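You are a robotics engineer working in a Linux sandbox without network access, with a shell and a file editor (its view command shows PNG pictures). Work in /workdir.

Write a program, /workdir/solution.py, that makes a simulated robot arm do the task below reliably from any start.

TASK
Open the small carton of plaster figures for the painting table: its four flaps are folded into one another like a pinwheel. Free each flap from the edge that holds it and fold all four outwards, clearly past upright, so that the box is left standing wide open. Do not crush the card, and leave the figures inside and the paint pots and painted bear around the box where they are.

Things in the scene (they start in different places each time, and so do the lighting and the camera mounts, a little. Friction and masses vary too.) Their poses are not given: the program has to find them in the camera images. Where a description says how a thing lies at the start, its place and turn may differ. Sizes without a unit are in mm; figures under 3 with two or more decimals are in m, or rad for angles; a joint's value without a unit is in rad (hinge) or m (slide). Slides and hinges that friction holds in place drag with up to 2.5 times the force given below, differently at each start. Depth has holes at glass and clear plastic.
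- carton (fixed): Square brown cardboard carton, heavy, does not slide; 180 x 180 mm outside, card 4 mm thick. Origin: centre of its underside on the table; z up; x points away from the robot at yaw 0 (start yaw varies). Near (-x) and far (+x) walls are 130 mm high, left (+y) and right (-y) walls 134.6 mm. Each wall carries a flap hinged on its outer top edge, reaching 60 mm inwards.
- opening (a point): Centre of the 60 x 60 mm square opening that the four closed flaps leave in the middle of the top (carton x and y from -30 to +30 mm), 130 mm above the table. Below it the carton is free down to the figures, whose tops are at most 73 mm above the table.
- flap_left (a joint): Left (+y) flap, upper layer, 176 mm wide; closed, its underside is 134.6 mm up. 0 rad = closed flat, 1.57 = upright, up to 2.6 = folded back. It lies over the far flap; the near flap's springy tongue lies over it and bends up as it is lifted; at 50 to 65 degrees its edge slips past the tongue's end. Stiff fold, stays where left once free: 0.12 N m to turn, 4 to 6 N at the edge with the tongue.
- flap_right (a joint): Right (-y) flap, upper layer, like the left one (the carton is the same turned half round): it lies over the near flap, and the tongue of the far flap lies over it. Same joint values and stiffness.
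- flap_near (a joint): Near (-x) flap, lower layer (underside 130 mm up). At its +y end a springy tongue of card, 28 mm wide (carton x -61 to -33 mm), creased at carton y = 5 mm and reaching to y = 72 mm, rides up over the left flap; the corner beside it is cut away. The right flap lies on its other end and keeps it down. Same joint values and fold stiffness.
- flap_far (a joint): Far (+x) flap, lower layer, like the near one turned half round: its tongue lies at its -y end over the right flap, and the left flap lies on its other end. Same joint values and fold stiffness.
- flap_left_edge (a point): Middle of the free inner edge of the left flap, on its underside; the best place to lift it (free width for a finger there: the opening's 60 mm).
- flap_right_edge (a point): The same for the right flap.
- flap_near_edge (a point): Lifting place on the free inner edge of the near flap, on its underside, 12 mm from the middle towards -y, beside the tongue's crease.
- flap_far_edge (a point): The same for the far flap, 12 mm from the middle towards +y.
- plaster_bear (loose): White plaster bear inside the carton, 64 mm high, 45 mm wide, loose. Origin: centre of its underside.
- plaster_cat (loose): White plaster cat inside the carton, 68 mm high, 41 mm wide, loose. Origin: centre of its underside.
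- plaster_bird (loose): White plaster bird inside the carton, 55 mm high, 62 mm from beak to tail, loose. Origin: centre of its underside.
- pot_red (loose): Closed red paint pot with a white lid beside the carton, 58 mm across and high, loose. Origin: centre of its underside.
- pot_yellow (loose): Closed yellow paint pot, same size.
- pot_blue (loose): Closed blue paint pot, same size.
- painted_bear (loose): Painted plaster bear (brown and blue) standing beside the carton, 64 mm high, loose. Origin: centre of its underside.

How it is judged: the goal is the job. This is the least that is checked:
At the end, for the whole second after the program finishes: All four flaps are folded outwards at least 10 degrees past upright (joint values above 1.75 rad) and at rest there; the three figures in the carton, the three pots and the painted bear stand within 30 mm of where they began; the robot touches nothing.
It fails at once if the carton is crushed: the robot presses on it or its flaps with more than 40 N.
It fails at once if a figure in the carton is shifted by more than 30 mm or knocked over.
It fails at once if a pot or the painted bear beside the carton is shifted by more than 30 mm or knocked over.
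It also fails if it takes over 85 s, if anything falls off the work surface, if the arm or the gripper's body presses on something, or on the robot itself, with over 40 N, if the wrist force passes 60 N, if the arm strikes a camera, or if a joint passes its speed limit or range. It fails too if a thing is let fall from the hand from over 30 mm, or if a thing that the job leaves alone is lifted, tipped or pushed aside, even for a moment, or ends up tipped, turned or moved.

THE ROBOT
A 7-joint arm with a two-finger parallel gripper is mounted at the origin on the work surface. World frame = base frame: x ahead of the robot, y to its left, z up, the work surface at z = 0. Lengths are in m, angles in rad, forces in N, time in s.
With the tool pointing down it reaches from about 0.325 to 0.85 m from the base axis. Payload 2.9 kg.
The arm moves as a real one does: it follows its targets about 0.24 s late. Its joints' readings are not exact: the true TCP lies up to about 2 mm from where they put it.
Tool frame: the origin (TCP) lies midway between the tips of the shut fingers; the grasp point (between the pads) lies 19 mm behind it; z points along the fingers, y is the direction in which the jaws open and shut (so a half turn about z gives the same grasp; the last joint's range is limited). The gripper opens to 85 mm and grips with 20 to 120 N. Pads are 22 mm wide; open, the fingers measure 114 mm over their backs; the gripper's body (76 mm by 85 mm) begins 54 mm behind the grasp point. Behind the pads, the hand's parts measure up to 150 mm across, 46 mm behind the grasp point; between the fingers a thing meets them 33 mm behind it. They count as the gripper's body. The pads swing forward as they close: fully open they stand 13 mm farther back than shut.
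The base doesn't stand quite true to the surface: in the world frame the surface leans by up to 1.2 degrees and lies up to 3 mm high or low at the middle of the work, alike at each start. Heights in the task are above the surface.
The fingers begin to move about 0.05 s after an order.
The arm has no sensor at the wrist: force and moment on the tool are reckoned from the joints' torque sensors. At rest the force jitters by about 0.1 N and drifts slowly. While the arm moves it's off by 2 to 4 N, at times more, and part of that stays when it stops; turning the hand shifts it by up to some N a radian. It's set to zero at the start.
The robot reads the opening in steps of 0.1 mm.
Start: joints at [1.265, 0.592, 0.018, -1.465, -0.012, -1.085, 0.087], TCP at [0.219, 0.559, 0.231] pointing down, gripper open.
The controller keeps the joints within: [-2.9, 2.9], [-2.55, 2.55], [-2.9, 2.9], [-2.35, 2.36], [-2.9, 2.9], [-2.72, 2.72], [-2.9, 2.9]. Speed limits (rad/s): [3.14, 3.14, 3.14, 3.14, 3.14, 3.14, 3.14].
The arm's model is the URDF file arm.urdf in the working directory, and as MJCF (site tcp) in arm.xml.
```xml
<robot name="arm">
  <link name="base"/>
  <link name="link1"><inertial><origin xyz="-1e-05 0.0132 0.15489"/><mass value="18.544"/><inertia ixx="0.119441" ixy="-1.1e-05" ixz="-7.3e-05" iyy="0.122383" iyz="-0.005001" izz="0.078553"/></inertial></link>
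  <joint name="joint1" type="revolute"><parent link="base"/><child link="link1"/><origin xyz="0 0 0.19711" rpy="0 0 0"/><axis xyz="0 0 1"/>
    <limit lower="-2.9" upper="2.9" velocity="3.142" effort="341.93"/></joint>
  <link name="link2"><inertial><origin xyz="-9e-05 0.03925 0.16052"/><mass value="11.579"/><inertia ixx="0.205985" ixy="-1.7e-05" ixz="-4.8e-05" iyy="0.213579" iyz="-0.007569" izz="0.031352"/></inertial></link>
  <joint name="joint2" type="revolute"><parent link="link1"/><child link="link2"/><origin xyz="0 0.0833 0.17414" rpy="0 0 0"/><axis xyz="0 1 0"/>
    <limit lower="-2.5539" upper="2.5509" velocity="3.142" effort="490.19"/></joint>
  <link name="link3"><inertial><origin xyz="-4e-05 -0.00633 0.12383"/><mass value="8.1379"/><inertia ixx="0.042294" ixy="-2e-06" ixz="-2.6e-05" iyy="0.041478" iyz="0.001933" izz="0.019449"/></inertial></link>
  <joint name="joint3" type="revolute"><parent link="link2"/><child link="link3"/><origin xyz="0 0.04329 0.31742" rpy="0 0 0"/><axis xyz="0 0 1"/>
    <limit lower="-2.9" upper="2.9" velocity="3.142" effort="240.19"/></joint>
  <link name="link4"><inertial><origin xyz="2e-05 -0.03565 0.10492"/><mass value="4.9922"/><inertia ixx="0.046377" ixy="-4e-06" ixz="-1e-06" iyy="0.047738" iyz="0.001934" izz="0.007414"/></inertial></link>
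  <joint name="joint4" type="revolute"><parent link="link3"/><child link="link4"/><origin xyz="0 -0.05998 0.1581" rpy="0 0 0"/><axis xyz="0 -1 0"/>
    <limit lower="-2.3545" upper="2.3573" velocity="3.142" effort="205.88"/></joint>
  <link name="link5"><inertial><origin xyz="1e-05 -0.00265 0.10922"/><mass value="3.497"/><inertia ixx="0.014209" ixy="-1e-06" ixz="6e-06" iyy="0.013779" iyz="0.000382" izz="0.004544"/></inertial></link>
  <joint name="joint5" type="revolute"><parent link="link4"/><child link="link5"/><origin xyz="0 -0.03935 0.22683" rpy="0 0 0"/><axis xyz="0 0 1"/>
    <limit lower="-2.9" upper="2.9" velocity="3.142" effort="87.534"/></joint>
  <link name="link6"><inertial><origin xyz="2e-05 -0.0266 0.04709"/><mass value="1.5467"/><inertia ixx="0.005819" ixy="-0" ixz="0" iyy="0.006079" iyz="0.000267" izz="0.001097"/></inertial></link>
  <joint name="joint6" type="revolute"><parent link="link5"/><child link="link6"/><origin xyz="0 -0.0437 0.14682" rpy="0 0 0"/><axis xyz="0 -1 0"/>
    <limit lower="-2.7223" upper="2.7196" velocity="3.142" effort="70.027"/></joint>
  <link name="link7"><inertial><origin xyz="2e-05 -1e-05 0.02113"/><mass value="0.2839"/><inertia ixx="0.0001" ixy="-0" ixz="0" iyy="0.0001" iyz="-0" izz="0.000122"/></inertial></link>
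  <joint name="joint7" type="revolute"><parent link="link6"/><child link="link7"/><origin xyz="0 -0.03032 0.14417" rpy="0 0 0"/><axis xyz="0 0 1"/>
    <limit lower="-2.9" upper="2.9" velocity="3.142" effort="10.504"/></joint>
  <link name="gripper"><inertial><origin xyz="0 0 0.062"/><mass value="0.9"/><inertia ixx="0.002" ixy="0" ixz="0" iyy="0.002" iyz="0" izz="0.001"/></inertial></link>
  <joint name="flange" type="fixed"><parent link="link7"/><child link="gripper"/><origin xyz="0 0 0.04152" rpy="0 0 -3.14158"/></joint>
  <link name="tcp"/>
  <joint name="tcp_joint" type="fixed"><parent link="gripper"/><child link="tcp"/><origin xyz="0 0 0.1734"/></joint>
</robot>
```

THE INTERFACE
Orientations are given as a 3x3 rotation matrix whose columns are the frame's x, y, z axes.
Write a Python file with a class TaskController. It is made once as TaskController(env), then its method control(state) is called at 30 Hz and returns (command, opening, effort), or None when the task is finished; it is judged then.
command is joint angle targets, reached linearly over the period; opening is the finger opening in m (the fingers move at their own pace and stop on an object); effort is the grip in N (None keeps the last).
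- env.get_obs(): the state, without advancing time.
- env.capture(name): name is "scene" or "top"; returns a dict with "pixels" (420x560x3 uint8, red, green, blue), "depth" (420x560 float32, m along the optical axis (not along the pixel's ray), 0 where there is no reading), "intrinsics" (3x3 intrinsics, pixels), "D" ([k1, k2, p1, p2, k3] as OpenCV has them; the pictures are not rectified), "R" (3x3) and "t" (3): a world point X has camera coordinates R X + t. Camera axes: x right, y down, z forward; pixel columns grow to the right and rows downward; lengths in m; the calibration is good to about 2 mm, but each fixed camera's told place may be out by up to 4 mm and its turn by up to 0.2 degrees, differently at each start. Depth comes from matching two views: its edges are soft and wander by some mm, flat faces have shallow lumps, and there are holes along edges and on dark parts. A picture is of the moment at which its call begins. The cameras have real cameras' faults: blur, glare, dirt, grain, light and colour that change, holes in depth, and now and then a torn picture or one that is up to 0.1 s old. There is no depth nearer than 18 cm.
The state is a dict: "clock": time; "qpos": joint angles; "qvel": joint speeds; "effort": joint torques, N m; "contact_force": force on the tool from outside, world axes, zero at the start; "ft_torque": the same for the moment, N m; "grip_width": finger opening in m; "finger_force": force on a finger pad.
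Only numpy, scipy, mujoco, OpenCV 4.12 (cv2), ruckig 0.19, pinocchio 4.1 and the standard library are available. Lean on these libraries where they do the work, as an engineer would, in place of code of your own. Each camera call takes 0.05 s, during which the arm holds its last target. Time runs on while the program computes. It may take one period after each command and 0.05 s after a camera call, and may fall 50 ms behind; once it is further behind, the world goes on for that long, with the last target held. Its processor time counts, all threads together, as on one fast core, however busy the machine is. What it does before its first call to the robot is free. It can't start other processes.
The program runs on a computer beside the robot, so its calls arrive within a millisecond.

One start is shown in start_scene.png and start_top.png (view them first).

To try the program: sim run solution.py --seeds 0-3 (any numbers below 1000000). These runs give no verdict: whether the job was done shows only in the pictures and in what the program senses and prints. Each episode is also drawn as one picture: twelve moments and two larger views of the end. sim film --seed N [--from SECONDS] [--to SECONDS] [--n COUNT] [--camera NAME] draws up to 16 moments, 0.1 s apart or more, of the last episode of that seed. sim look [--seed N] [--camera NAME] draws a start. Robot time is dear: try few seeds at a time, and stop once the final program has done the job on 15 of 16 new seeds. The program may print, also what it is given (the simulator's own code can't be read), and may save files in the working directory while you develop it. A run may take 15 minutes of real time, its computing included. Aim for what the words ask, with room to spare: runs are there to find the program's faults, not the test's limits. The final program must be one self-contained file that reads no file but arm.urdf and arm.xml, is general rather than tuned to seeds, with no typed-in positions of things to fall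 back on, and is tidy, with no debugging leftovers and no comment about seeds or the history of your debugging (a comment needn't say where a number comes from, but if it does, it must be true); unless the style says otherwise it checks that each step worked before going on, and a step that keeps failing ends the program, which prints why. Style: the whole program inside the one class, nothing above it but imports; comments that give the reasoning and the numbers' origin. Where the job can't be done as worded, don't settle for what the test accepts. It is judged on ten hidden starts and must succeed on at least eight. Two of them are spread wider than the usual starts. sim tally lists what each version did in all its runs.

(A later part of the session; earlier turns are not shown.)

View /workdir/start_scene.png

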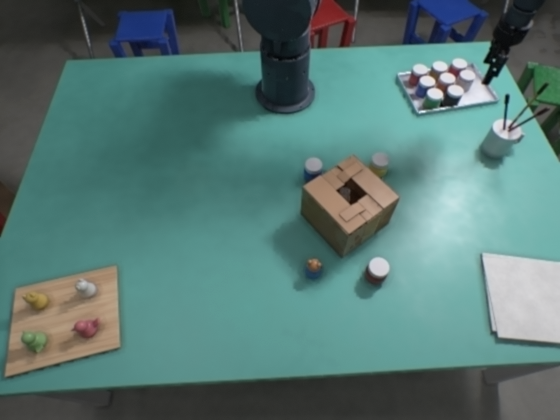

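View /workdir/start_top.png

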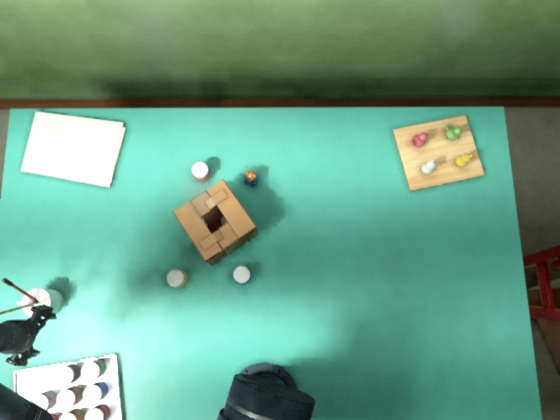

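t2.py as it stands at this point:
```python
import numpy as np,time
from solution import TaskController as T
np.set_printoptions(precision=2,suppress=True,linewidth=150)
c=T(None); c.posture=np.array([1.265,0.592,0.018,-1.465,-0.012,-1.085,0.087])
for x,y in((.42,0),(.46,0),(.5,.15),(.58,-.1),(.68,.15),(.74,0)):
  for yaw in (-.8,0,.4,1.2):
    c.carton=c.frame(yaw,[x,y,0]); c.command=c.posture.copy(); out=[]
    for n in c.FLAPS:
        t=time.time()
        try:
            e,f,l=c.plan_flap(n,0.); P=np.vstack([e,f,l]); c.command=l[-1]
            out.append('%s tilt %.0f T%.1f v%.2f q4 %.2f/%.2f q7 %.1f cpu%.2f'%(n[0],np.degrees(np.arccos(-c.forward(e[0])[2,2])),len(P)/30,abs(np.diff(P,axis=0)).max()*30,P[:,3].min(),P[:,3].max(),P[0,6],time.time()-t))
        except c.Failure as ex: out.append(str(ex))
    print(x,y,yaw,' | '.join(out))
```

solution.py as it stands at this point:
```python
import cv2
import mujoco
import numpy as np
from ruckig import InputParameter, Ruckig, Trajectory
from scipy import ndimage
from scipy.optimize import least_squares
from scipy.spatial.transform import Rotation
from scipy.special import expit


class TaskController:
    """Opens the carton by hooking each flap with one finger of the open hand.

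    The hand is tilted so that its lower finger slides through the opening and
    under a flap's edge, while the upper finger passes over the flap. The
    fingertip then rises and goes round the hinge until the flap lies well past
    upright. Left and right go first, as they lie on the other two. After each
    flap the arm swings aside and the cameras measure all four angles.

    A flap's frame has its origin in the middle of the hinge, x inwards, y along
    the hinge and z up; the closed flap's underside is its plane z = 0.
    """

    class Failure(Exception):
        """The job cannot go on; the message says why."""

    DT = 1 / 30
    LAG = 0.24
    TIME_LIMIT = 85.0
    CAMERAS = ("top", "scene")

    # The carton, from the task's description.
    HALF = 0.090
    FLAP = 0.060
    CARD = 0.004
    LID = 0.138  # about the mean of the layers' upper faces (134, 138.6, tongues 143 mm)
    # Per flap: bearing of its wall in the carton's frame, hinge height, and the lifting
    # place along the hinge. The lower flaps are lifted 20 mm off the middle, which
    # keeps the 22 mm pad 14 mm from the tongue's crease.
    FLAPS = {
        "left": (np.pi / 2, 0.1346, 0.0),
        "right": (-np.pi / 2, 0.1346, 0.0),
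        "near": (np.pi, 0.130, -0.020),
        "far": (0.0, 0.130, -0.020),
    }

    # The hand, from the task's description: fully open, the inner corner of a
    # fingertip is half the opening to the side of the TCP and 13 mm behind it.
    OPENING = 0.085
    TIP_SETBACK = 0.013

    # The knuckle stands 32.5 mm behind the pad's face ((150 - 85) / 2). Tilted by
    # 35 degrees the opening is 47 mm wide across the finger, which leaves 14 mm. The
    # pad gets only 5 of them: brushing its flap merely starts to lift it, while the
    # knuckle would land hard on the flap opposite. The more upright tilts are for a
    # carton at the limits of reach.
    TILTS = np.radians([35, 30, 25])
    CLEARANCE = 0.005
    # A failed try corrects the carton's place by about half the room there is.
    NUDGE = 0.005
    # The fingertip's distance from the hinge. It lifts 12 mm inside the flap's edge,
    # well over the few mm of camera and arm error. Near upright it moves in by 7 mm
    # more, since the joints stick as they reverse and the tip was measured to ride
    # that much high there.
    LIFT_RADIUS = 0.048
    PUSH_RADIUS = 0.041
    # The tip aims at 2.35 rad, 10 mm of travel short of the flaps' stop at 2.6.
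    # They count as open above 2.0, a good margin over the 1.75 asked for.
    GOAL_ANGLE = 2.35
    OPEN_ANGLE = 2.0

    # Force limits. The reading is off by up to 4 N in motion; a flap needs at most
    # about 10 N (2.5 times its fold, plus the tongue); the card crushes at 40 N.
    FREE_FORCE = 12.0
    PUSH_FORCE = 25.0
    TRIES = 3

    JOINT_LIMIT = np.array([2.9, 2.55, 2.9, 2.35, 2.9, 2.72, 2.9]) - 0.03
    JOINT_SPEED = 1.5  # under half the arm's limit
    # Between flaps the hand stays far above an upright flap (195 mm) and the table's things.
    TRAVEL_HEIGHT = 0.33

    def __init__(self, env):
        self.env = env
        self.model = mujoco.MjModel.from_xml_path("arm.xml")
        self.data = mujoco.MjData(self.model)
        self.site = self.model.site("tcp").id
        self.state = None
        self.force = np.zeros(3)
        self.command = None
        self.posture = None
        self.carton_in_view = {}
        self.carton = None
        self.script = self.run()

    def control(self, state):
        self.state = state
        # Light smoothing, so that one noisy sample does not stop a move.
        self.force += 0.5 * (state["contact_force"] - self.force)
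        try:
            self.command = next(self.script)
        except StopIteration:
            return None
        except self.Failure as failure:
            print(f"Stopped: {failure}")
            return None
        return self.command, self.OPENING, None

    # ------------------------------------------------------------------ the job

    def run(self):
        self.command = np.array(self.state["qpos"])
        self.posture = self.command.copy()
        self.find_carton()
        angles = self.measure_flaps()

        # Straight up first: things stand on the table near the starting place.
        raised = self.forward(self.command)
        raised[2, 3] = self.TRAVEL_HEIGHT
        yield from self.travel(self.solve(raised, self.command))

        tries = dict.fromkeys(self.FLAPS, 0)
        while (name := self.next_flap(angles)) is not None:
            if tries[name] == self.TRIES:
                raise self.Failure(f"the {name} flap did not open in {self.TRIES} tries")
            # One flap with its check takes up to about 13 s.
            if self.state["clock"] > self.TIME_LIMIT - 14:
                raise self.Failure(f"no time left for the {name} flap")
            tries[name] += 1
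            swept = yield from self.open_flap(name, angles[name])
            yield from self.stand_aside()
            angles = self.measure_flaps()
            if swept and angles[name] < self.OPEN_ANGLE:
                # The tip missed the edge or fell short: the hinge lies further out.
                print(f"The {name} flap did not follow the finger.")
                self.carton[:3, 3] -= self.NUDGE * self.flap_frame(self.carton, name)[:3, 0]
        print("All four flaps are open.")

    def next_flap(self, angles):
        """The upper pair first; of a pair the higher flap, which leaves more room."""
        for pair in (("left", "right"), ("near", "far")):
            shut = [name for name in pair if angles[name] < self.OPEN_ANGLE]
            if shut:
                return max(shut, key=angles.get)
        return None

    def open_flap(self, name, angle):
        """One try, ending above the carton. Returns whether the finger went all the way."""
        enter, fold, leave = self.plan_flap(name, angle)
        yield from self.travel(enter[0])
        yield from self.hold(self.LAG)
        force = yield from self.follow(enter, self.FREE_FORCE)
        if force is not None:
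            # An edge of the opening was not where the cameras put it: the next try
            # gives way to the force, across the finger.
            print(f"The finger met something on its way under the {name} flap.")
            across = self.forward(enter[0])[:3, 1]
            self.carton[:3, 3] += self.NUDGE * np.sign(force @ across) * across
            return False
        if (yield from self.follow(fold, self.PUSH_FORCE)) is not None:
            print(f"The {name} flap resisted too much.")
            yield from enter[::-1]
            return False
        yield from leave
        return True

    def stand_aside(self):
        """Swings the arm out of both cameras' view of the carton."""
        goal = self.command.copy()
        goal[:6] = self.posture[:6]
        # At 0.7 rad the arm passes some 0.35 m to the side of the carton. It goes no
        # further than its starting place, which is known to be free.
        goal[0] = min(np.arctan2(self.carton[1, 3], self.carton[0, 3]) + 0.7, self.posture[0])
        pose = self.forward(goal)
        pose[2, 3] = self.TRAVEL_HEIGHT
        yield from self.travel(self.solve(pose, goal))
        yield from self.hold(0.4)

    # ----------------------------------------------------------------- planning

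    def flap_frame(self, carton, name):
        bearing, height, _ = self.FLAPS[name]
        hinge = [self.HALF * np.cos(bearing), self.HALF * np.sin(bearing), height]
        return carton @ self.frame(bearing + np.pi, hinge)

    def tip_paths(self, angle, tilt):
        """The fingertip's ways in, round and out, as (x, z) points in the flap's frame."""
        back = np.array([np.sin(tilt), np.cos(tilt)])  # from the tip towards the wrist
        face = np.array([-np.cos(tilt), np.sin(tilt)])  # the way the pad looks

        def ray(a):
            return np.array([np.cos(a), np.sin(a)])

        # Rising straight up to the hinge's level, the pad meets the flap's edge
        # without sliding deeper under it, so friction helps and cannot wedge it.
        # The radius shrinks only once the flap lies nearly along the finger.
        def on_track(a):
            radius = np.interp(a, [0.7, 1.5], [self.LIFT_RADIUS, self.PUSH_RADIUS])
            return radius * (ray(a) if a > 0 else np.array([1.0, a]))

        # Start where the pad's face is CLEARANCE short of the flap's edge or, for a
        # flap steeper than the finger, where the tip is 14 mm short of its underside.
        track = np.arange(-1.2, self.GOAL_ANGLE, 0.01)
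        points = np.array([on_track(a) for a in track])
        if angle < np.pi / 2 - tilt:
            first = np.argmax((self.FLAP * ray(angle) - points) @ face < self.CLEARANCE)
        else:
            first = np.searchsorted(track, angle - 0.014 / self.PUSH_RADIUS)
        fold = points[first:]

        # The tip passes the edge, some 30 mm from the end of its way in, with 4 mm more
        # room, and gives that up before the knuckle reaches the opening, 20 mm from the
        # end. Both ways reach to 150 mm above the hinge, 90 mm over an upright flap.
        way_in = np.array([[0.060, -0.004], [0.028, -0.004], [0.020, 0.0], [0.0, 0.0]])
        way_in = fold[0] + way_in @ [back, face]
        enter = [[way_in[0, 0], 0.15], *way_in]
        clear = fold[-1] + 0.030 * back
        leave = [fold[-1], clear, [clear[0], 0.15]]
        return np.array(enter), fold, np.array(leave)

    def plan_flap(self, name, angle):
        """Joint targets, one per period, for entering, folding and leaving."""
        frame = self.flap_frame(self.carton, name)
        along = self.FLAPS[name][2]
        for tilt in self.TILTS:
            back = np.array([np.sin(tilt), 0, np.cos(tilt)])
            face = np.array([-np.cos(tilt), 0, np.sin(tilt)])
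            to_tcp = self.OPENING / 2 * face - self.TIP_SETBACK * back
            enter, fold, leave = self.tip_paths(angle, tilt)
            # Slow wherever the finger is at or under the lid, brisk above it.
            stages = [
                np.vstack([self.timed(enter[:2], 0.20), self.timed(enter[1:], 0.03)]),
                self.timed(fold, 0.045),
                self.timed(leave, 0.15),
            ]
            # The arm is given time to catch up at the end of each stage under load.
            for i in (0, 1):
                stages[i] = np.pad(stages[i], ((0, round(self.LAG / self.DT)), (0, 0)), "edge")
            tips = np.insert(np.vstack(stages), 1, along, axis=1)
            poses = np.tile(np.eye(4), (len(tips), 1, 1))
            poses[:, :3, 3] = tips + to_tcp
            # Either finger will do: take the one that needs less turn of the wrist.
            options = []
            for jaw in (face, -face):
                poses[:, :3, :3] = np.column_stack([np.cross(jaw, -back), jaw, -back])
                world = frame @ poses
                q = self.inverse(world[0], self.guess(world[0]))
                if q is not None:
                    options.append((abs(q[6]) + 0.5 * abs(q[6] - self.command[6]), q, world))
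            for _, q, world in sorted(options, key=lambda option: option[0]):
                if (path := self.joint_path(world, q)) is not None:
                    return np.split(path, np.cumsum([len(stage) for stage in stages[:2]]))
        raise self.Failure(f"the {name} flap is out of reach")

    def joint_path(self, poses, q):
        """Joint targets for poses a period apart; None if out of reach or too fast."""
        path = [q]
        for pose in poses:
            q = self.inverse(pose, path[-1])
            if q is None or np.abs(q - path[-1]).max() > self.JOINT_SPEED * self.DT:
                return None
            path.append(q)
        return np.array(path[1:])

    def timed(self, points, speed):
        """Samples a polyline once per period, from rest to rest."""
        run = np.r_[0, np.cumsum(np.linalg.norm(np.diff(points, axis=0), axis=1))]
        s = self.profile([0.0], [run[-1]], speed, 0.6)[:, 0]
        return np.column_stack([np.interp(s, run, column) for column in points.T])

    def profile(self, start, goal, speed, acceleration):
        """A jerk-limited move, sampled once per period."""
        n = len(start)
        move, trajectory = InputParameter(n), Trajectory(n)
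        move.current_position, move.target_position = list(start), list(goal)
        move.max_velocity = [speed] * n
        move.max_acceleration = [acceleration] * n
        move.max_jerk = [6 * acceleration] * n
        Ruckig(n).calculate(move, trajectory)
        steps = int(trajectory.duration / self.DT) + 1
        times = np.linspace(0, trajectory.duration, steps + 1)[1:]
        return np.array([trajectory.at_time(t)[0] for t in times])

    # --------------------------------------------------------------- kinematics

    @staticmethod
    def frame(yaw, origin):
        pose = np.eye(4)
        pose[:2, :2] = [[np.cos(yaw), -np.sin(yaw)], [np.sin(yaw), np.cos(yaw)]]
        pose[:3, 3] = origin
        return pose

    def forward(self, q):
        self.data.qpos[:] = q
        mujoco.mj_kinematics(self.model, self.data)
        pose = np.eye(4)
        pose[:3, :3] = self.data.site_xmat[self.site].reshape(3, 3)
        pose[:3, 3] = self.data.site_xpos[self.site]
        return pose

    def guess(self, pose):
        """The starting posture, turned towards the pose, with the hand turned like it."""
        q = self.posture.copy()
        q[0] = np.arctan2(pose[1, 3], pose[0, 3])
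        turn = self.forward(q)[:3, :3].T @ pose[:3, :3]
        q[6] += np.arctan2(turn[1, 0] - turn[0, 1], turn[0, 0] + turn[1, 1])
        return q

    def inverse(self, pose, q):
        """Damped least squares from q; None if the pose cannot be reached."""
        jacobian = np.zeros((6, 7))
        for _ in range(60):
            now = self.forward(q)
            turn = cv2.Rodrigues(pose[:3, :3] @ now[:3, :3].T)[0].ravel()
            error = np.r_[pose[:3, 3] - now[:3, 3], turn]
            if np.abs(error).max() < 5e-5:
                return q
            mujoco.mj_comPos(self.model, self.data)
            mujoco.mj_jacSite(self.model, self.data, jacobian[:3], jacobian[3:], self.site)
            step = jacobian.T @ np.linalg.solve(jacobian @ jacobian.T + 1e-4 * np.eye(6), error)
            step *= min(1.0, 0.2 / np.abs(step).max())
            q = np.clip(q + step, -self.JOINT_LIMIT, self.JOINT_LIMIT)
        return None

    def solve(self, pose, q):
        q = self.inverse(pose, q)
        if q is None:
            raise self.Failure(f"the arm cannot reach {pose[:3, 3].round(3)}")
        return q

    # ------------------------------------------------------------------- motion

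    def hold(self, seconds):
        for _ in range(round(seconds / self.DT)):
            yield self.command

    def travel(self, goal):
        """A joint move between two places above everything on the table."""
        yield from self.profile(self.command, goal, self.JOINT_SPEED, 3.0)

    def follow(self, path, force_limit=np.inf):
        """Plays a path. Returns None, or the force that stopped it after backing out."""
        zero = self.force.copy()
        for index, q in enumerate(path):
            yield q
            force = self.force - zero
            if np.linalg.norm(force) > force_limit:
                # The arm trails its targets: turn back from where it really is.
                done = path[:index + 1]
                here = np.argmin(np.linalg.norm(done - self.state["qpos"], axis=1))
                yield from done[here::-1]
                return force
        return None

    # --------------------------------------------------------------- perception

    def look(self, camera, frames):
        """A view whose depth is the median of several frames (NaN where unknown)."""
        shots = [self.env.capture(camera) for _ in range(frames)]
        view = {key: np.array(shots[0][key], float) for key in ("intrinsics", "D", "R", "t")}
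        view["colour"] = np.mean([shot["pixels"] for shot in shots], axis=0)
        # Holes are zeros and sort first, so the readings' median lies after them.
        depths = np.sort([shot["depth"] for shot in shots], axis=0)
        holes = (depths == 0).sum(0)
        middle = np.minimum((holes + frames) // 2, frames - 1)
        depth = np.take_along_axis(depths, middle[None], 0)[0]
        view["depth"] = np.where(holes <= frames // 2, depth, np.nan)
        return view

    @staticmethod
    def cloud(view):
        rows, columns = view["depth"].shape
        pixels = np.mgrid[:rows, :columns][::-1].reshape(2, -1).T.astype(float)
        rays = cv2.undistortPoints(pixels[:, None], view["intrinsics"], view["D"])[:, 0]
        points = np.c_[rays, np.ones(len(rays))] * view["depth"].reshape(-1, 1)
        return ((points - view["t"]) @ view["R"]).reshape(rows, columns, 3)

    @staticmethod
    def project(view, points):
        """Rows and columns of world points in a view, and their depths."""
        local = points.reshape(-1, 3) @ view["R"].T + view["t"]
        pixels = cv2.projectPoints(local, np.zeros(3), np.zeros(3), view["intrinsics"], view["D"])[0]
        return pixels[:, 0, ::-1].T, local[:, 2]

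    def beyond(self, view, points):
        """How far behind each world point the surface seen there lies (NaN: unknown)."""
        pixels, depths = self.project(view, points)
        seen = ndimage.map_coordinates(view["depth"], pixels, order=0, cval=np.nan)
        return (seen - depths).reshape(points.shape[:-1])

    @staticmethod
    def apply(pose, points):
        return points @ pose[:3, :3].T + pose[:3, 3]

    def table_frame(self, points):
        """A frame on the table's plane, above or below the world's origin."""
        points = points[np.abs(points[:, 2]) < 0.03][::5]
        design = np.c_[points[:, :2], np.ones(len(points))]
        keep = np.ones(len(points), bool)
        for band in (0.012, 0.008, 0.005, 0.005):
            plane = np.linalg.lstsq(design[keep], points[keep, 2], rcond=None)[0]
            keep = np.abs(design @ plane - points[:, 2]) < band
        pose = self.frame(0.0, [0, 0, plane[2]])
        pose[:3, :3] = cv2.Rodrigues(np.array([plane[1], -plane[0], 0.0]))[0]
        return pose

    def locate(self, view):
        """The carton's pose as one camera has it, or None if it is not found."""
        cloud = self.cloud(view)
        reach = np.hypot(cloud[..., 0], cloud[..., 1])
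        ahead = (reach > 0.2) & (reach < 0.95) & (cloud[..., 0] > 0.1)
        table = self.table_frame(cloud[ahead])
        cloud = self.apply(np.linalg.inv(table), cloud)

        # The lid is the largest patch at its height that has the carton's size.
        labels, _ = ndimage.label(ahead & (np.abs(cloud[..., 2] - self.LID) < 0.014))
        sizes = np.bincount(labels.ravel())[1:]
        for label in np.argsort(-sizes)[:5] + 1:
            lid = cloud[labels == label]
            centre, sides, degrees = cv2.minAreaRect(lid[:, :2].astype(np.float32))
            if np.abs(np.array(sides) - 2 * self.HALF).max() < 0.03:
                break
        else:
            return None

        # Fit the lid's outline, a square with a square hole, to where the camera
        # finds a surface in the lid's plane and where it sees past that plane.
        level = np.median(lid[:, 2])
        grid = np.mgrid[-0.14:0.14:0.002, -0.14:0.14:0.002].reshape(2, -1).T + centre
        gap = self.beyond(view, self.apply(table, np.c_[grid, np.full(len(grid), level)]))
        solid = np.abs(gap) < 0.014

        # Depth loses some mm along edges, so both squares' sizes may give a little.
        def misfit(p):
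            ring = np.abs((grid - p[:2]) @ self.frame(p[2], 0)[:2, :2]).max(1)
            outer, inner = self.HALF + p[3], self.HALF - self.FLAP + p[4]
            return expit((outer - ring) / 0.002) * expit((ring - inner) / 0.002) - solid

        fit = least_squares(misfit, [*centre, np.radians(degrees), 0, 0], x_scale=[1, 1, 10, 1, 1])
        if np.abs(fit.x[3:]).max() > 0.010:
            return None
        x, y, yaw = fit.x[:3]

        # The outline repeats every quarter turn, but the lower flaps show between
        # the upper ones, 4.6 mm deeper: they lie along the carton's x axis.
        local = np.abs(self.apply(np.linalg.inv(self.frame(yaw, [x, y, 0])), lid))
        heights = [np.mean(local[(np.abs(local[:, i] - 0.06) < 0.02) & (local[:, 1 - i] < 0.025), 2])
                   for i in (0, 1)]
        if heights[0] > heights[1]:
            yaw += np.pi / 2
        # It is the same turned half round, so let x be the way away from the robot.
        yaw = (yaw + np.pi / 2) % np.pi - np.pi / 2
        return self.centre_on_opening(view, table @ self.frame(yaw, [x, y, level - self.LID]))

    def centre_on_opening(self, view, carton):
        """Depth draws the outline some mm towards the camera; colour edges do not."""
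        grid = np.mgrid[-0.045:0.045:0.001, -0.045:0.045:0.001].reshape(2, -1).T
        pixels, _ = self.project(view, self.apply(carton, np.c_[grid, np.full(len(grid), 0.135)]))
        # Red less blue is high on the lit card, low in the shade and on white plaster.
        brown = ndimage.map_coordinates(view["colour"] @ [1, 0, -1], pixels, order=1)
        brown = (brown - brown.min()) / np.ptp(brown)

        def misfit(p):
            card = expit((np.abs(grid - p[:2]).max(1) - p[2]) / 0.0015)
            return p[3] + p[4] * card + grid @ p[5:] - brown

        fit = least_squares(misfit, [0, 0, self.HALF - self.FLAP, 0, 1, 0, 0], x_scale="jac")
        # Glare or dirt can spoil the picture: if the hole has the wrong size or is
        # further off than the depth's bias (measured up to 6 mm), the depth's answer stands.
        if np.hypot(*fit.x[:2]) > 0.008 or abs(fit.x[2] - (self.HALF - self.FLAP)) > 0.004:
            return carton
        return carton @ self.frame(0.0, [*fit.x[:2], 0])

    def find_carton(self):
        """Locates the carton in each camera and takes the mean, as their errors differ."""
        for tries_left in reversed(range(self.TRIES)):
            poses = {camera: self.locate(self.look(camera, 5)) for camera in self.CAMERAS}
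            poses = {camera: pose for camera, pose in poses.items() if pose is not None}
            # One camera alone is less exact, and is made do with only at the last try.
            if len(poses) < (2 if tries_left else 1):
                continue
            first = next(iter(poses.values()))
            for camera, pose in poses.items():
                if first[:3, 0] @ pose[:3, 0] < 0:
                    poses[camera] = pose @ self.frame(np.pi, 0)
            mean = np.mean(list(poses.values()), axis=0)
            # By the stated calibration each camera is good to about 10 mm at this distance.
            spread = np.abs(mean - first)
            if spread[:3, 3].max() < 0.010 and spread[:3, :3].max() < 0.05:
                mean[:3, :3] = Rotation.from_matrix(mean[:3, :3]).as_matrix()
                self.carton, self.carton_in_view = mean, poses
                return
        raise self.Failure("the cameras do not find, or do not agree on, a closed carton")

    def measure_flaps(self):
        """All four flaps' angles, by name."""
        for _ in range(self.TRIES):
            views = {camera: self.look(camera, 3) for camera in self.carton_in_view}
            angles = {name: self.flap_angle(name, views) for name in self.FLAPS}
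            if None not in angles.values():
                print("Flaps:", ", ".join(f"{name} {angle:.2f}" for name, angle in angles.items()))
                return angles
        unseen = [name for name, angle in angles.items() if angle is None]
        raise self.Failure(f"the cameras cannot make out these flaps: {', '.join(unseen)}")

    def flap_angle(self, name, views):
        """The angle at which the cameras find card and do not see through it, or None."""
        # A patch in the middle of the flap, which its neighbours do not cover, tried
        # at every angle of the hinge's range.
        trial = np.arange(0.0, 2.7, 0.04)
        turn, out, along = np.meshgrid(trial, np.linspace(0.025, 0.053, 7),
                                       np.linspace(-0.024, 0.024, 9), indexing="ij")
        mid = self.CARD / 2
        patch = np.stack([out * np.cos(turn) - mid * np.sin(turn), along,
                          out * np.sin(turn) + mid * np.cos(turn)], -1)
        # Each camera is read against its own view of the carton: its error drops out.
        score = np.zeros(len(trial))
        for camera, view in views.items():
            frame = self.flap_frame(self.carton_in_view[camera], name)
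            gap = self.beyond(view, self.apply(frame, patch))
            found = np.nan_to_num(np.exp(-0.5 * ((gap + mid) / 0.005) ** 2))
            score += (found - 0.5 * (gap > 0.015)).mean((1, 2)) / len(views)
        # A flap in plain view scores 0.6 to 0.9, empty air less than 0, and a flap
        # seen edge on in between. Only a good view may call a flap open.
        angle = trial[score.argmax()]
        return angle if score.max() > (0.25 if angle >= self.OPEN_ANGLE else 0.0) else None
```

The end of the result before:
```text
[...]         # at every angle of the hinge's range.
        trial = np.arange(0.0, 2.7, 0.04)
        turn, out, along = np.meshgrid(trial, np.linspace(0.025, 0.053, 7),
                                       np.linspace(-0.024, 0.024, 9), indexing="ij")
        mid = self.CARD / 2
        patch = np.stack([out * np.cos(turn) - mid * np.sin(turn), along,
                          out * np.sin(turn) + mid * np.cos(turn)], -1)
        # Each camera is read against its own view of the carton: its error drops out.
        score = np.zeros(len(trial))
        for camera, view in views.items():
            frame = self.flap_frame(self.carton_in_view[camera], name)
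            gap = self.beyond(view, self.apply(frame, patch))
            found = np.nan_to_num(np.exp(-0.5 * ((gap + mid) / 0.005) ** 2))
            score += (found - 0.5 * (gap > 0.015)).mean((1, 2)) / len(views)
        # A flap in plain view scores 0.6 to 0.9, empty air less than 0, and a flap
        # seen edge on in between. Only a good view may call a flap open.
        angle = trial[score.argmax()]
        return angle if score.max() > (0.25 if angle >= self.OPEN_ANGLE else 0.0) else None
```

```bash
cd /workdir; python - <<'E'
s=open('solution.py').read()
def rep(a,b):
    global s
    assert s.count(a)==1,a
    s=s.replace(a,b)
rep('''    # The fingertip's distance from the hinge. It lifts 12 mm inside the flap's edge,
    # well over the few mm of camera and arm error. Near upright it moves in by 7 mm
    # more, since the joints stick as they reverse and the tip was measured to ride
    # that much high there.
    LIFT_RADIUS = 0.048
    PUSH_RADIUS = 0.041
''','''    # The pad meets the flap's edge this far behind its tip. At 35 degrees the tip is
    # then 14 mm under the flap, well over the few mm of camera and arm error, and the
    # finger's lowest point stays over 20 mm above the figures.
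    HOOK = 0.024
    # From near upright on the tip pushes this far from the hinge, 19 mm inside the
    # edge: the joints stick as they reverse, and it was measured to ride 7 mm high.
    PUSH_RADIUS = 0.041
''')
rep('''            radius = np.interp(a, [0.7, 1.5], [self.LIFT_RADIUS, self.PUSH_RADIUS])
''','''            lift_radius = self.FLAP - self.HOOK * np.sin(tilt)
            radius = np.interp(a, [0.6, 1.4], [lift_radius, self.PUSH_RADIUS])
''')
rep("PUSH_FORCE = 25.0","PUSH_FORCE = 20.0")
rep('''            yield from enter[::-1]
            return False
        yield from leave
''','''            yield from enter[::-1]
        else:
            yield from leave
''')
rep("Returns whether the finger went all the way.","Returns whether the finger got in.")
rep("swept = yield","entered = yield");rep("if swept and","if entered and")
rep("# The tip missed the edge or fell short: the hinge lies further out.","# The tip missed the edge, stubbed on it or fell short: the hinge\n                # lies further out than thought.")
rep("def follow(self, path, force_limit=np.inf):","def follow(self, path, force_limit):")
rep('''        pixels = cv2.projectPoints(local, np.zeros(3), np.zeros(3), view["intrinsics"], view["D"])[0]
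''','''        unmoved = np.zeros(3)
        pixels = cv2.projectPoints(local, unmoved, unmoved, view["intrinsics"], view["D"])[0]
''')
rep('''        heights = [np.mean(local[(np.abs(local[:, i] - 0.06) < 0.02) & (local[:, 1 - i] < 0.025), 2])
                   for i in (0, 1)]
        if heights[0] > heights[1]:
''','''        on_x, on_y = [(np.abs(local[:, i] - 0.06) < 0.02) & (local[:, 1 - i] < 0.025)
                      for i in (0, 1)]
        if local[on_x, 2].mean() > local[on_y, 2].mean():
''')
rep('''        keep = np.ones(len(points), bool)
''','''        # Refitting within a narrowing band sheds whatever stands on the table.
        keep = np.ones(len(points), bool)
''')
rep("    LAG = 0.24\n","    LAG = 0.24  # how late the arm follows its targets\n")
open('solution.py','w').write(s)
E
python t2.py | grep -c reach; sim run solution.py --seeds 100-103 | grep -v "Flaps:.* 0\.[0-9]"
```

```text
2
seed 100: ran (50.58 s, 0.24 s of it while the program computed)
  peaks (forces smoothed over 0.04 s; joint_speed as a share of its limit): {'wrist_N': 9.2, 'joint_speed': 0.47}
  printed:
    Flaps: left 2.20, right 2.28, near 2.28, far 2.28
    All four flaps are open.
seed 101: ran (50.61 s, 0.24 s of it while the program computed)
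  peaks (forces smoothed over 0.04 s; joint_speed as a share of its limit): {'wrist_N': 12.43, 'joint_speed': 0.47}
  printed:
    Flaps: left 2.16, right 2.16, near 2.36, far 2.24
    All four flaps are open.
seed 102: ran (49.93 s, 0.23 s of it while the program computed)
  peaks (forces smoothed over 0.04 s; joint_speed as a share of its limit): {'wrist_N': 8.97, 'joint_speed': 0.45}
  printed:
    Flaps: left 2.32, right 2.28, near 2.36, far 2.40
    All four flaps are open.
seed 103: ran (49.68 s, 0.22 s of it while the program computed)
  peaks (forces smoothed over 0.04 s; joint_speed as a share of its limit): {'wrist_N': 10.2, 'joint_speed': 0.47}
  printed:
    Flaps: left 2.36, right 2.28, near 2.28, far 2.36
    All four flaps are open.
seed 100 drawn, picture: /workdir/pics/film_16_100.png
seed 101 drawn, picture: /workdir/pics/film_16_101.png
seed 102 drawn, picture: /workdir/pics/film_16_102.png
seed 103 drawn, picture: /workdir/pics/film_16_103.png
4 run
```

```bash
cd /workdir; python t2.py | grep reach | cut -c1-200; sim run solution.py --seeds 104-109 | grep -v "Flaps:.* 0\.[0-9]"
```

View /workdir/pics/film_16_101.png

```text
0.74 0 0 l tilt 35 T8.3 v0.33 q4 -1.04/-0.85 q7 -0.1 cpu0.02 | r tilt 35 T8.3 v0.34 q4 -1.09/-0.88 q7 0.3 cpu0.02 | the near flap is out of reach | f tilt 35 T8.3 v0.43 q4 -1.61/-1.19 q7 -1.4 cpu0.02
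0.74 0 1.2 the left flap is out of reach | r tilt 35 T8.3 v0.44 q4 -1.56/-1.19 q7 -0.8 cpu0.02 | n tilt 35 T8.3 v0.97 q4 -0.91/-0.23 q7 0.5 cpu0.02 | f tilt 35 T8.3 v0.32 q4 -1.29/-1.10 q7 0.1 cpu0.02
seed 104: ran (50.58 s, 0.24 s of it while the program computed)
  peaks (forces smoothed over 0.04 s; joint_speed as a share of its limit): {'wrist_N': 11.16, 'joint_speed': 0.47}
  printed:
    Flaps: left 2.28, right 2.28, near 2.44, far 2.24
    All four flaps are open.
seed 105: ran (50.71 s, 0.24 s of it while the program computed)
  peaks (forces smoothed over 0.04 s; joint_speed as a share of its limit): {'wrist_N': 17.52, 'joint_speed': 0.47}
  printed:
    Flaps: left 2.12, right 2.08, near 2.32, far 2.20
    All four flaps are open.
seed 106: ran (59.56 s, 0.23 s of it while the program computed)
  peaks (forces smoothed over 0.04 s; joint_speed as a share of its limit): {'wrist_N': 9.4, 'joint_speed': 0.47}
  printed:
    Flaps: left 2.24, right 2.32, near 2.36, far 2.32
    All four flaps are open.
seed 107: ran (50.13 s, 0.23 s of it while the program computed)
  peaks (forces smoothed over 0.04 s; joint_speed as a share of its limit): {'wrist_N': 10.94, 'joint_speed': 0.47}
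  printed:
    Flaps: left 2.12, right 2.28, near 2.28, far 2.32
    All four flaps are open.
seed 108: ran (50.15 s, 0.22 s of it while the program computed)
  peaks (forces smoothed over 0.04 s; joint_speed as a share of its limit): {'wrist_N': 10.89, 'joint_speed': 0.47}
  printed:
    Flaps: left 2.12, right 2.32, near 2.32, far 2.28
    All four flaps are open.
seed 109: ran (50.8 s, 0.2 s of it while the program computed)
  peaks (forces smoothed over 0.04 s; joint_speed as a share of its limit): {'wrist_N': 10.67, 'joint_speed': 0.47}
  printed:
    Flaps: left 2.28, right 2.32, near 2.28, far 2.32
    All four flaps are open.
seed 104 drawn, picture: /workdir/pics/film_22_104.png
seed 105 drawn, picture: /workdir/pics/film_22_105.png
seed 106 drawn, picture: /workdir/pics/film_22_106.png
seed 107 drawn, picture: /workdir/pics/film_22_107.png
seed 108 drawn, picture: /workdir/pics/film_22_108.png
seed 109 drawn, picture: /workdir/pics/film_22_109.png
6 run
```

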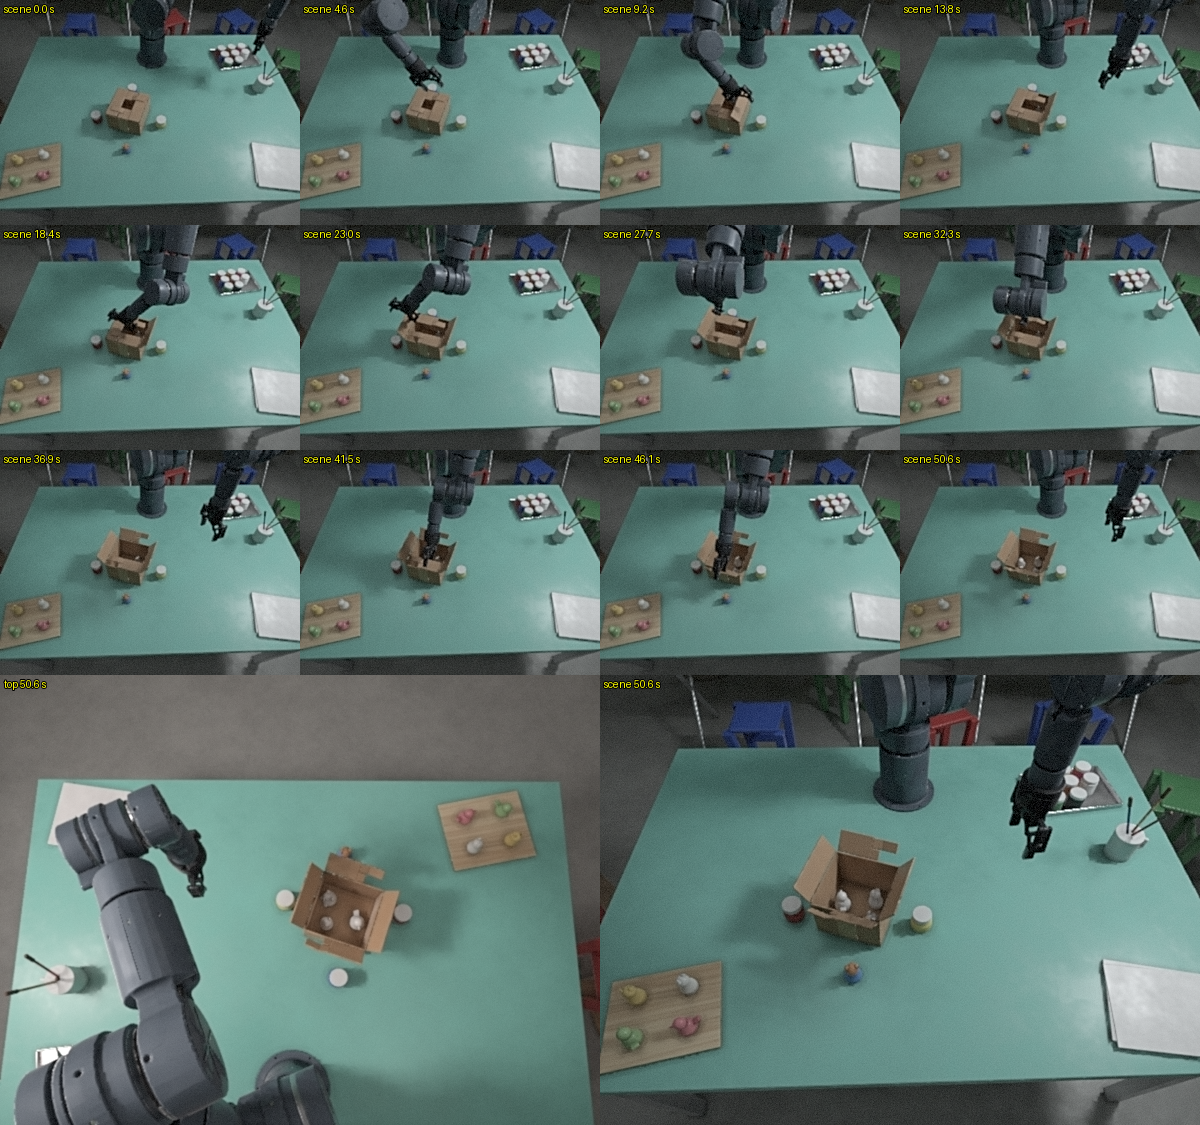

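View /workdir/pics/film_22_106.png

```bash
cd /workdir; sim run solution.py --seeds 110-115
```

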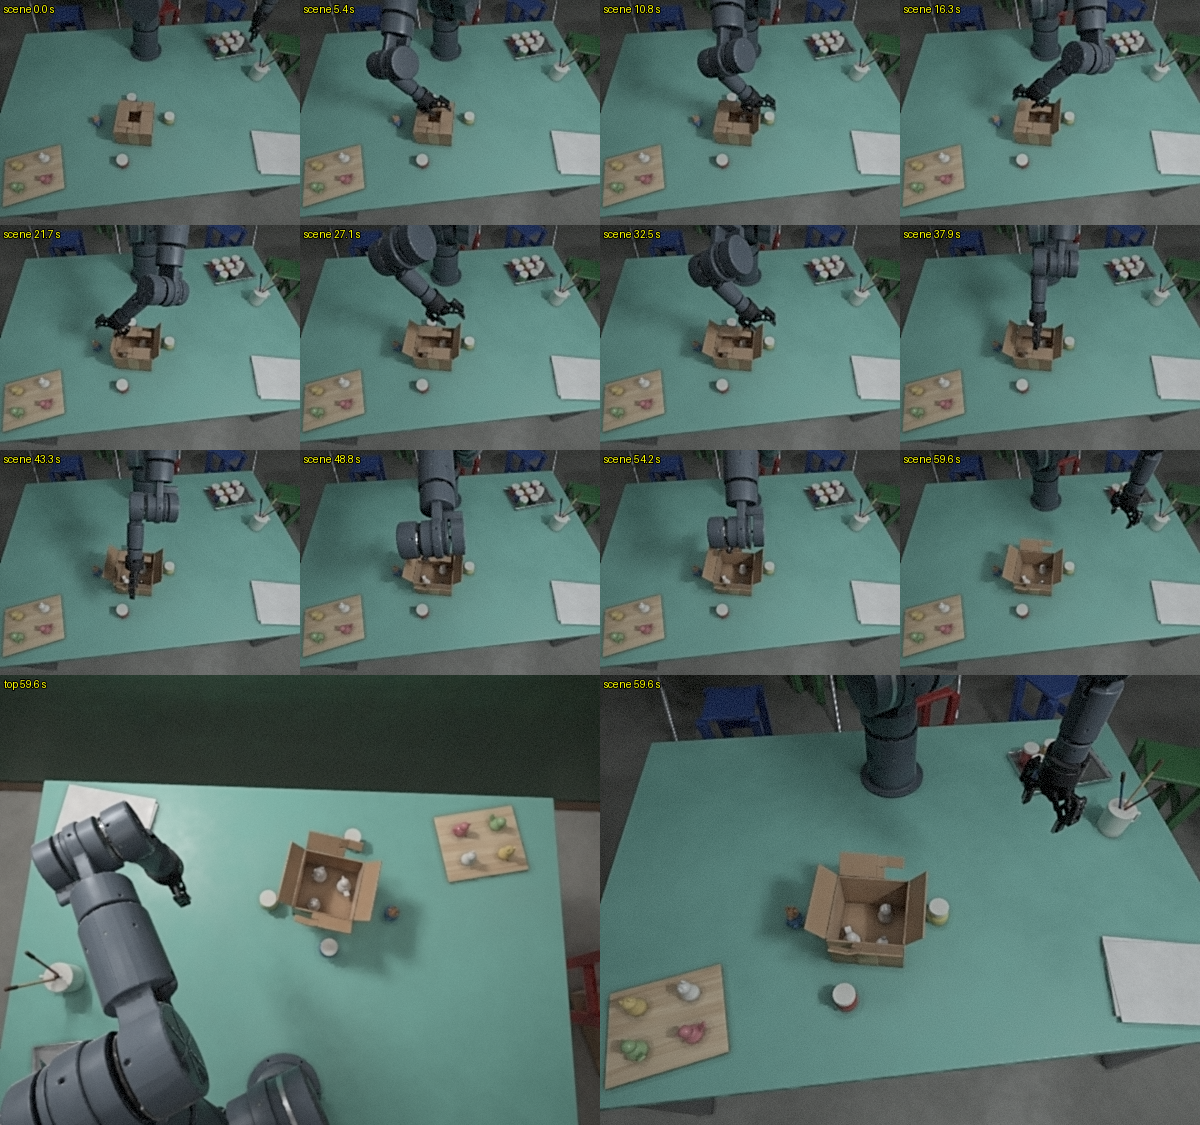

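```text
seed 110: ran (50.29 s, 0.23 s of it while the program computed)
  peaks (forces smoothed over 0.04 s; joint_speed as a share of its limit): {'wrist_N': 12.69, 'joint_speed': 0.46}
  printed:
    Flaps: left 0.00, right 0.00, near 0.00, far 0.04
    Flaps: left 2.24, right 0.00, near 0.04, far 0.04
    Flaps: left 2.28, right 2.16, near 0.04, far 0.04
    Flaps: left 2.28, right 2.16, near 2.60, far 0.04
    Flaps: left 2.28, right 2.20, near 2.60, far 2.32
    All four flaps are open.
seed 111: ran (50.54 s, 0.21 s of it while the program computed)
  peaks (forces smoothed over 0.04 s; joint_speed as a share of its limit): {'wrist_N': 9.89, 'joint_speed': 0.47}
  printed:
    Flaps: left 0.00, right 0.00, near 0.04, far 0.04
    Flaps: left 2.32, right 0.00, near 0.00, far 0.04
    Flaps: left 2.28, right 2.20, near 0.00, far 0.00
    Flaps: left 2.28, right 2.20, near 2.32, far 0.00
    Flaps: left 2.28, right 2.24, near 2.32, far 2.32
    All four flaps are open.
seed 112: ran (50.26 s, 0.23 s of it while the program computed)
  peaks (forces smoothed over 0.04 s; joint_speed as a share of its limit): {'wrist_N': 10.64, 'joint_speed': 0.48}
  printed:
    Flaps: left 0.00, right 0.00, near 0.04, far 0.00
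    Flaps: left 2.32, right 0.00, near 0.04, far 0.00
    Flaps: left 2.28, right 2.28, near 0.00, far 0.00
    Flaps: left 2.28, right 2.24, near 2.28, far 0.00
    Flaps: left 2.32, right 2.24, near 2.32, far 2.24
    All four flaps are open.
seed 113: ran (50.53 s, 0.23 s of it while the program computed)
  peaks (forces smoothed over 0.04 s; joint_speed as a share of its limit): {'wrist_N': 9.97, 'joint_speed': 0.48}
  printed:
    Flaps: left 0.00, right 0.00, near 0.04, far 0.00
    Flaps: left 2.24, right 0.00, near 0.04, far 0.00
    Flaps: left 2.24, right 2.12, near 0.04, far 0.00
    Flaps: left 2.24, right 2.12, near 2.28, far 0.00
    Flaps: left 2.24, right 2.12, near 2.24, far 2.36
    All four flaps are open.
seed 114: ran (50.42 s, 0.22 s of it while the program computed)
  peaks (forces smoothed over 0.04 s; joint_speed as a share of its limit): {'wrist_N': 9.33, 'joint_speed': 0.48}
  printed:
    Flaps: left 0.04, right 0.00, near 0.00, far 0.00
    Flaps: left 2.24, right 0.00, near 0.00, far 0.00
    Flaps: left 2.24, right 2.16, near 0.00, far 0.00
    Flaps: left 2.20, right 2.16, near 2.24, far 0.00
    Flaps: left 2.24, right 2.16, near 2.28, far 2.20
    All four flaps are open.
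seed 115: ran (50.12 s, 0.18 s of it while the program computed)
  peaks (forces smoothed over 0.04 s; joint_speed as a share of its limit): {'wrist_N': 8.1, 'joint_speed': 0.47}
  printed:
    Flaps: left 0.00, right 0.00, near 0.04, far 0.00
    Flaps: left 2.28, right 0.00, near 0.04, far 0.00
    Flaps: left 2.24, right 2.32, near 0.04, far 0.00
    Flaps: left 2.24, right 2.32, near 2.28, far 0.00
    Flaps: left 2.28, right 2.32, near 2.24, far 2.28
    All four flaps are open.
seed 110 drawn, picture: /workdir/pics/film_28_110.png
seed 111 drawn, picture: /workdir/pics/film_28_111.png
seed 112 drawn, picture: /workdir/pics/film_28_112.png
seed 113 drawn, picture: /workdir/pics/film_28_113.png
seed 114 drawn, picture: /workdir/pics/film_28_114.png
seed 115 drawn, picture: /workdir/pics/film_28_115.png
6 run
```

```bash
cd /workdir; python - <<'E'
import cv2,glob,numpy as np
T=[]
for s in range(100,116):
    im=cv2.imread(glob.glob(f'pics/film_*_{s}.png')[0])
    a=cv2.resize(im[60:200,70:220],(240,224),interpolation=cv2.INTER_CUBIC); b=cv2.resize(im[675+120:675+400,600+140:600+440],(240,224),interpolation=cv2.INTER_AREA)
    c=im[675+110:675+334,190:430]
    t=np.hstack([a,b,c]).copy(); cv2.putText(t,str(s),(3,18),0,.6,(0,255,255),2); T.append(t)
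cv2.imwrite('a.png',np.vstack([np.hstack(T[i:i+2]) for i in range(0,8,2)]));cv2.imwrite('b.png',np.vstack([np.hstack(T[i:i+2]) for i in range(8,16,2)]))
E
sim tally; grep -n -i -E "dbg|seed|debug" solution.py
```

View /workdir/a.png

View /workdir/b.png

```text
version 1, cap.py: 6 runs, on seeds 0-5; peak wrist force 1 N, highest fall 0 mm, largest shift of a thing to be left alone 0 mm
version 2, dbg.py: 1 runs, on seeds 0; peak wrist force 10 N, highest fall 0 mm, largest shift of a thing to be left alone 0 mm
version 3, fault.py: 1 runs, on seeds 5; peak wrist force 9 N, highest fall 0 mm, largest shift of a thing to be left alone 0 mm
version 4, fault1.py: 1 runs, on seeds 1; peak wrist force 13 N, highest fall 0 mm, largest shift of a thing to be left alone 0 mm
version 5, fault-1.py: 1 runs, on seeds 3; peak wrist force 32 N, highest fall 0 mm, largest shift of a thing to be left alone 0 mm
version 6, fault1.py: 1 runs, on seeds 1; peak wrist force 34 N, highest fall 0 mm, largest shift of a thing to be left alone 0 mm
version 7, fault-1.py: 1 runs, on seeds 3; peak wrist force 16 N, highest fall 0 mm, largest shift of a thing to be left alone 0 mm
version 8, solution.py as it stands: 16 runs, on seeds 100-115; peak wrist force 18 N, highest fall 0 mm, largest shift of a thing to be left alone 0 mm
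```

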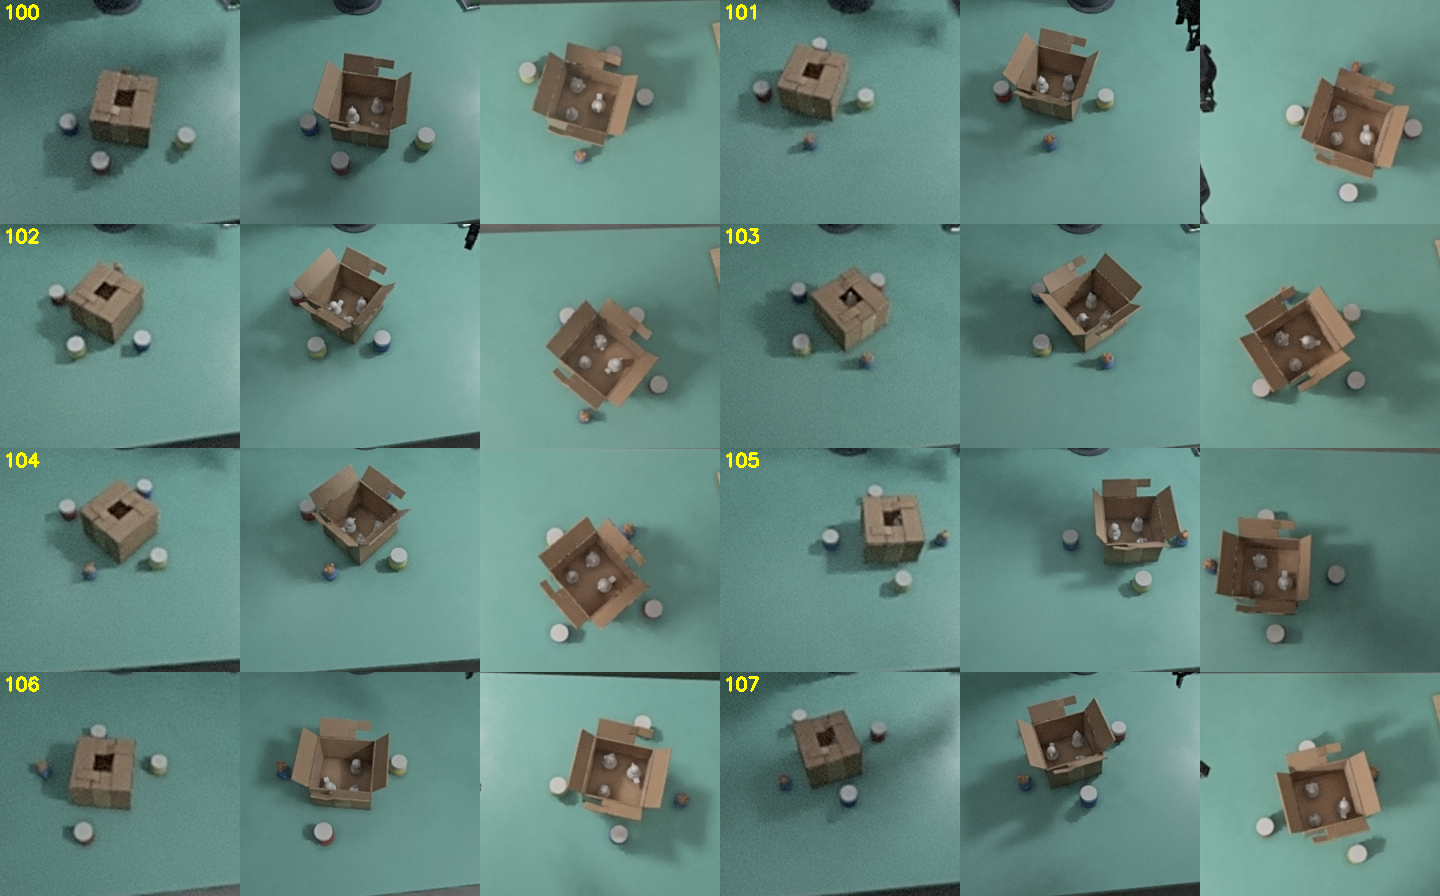

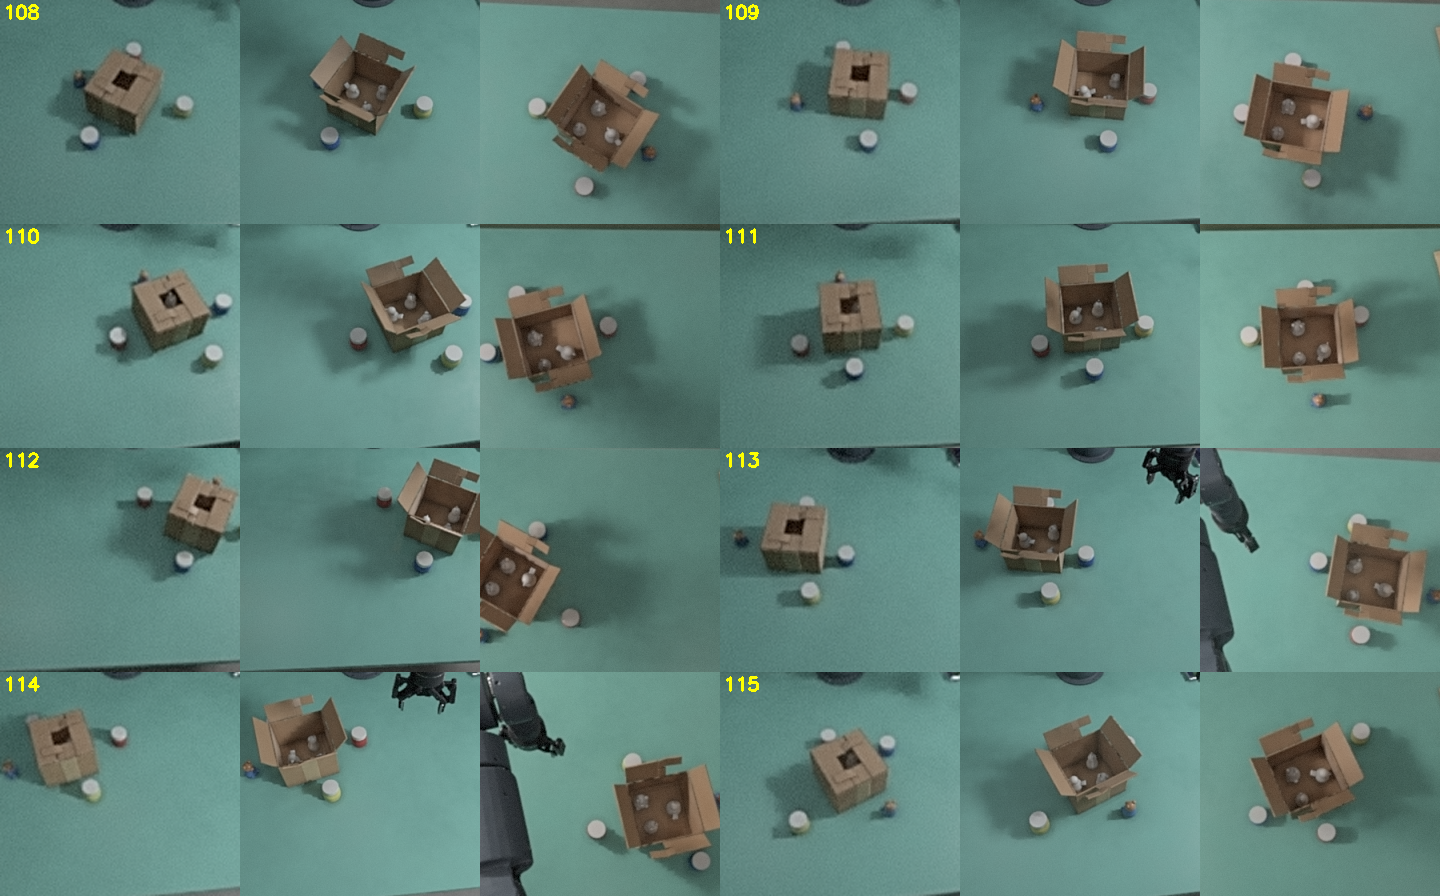

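```bash
cd /workdir; rm -rf cap.py v.py t1.py t2.py an.py an2.py mkdbg.py dbg.py fault.py fault1.py fault-1.py a.png b.png data __pycache__; ls; sim tally | tail -1
```

```text
arm.urdf
arm.xml
pics
solution.py
start_scene.png
start_top.png
version 8, solution.py as it stands: 16 runs, on seeds 100-115; peak wrist force 18 N, highest fall 0 mm, largest shift of a thing to be left alone 0 mm
```

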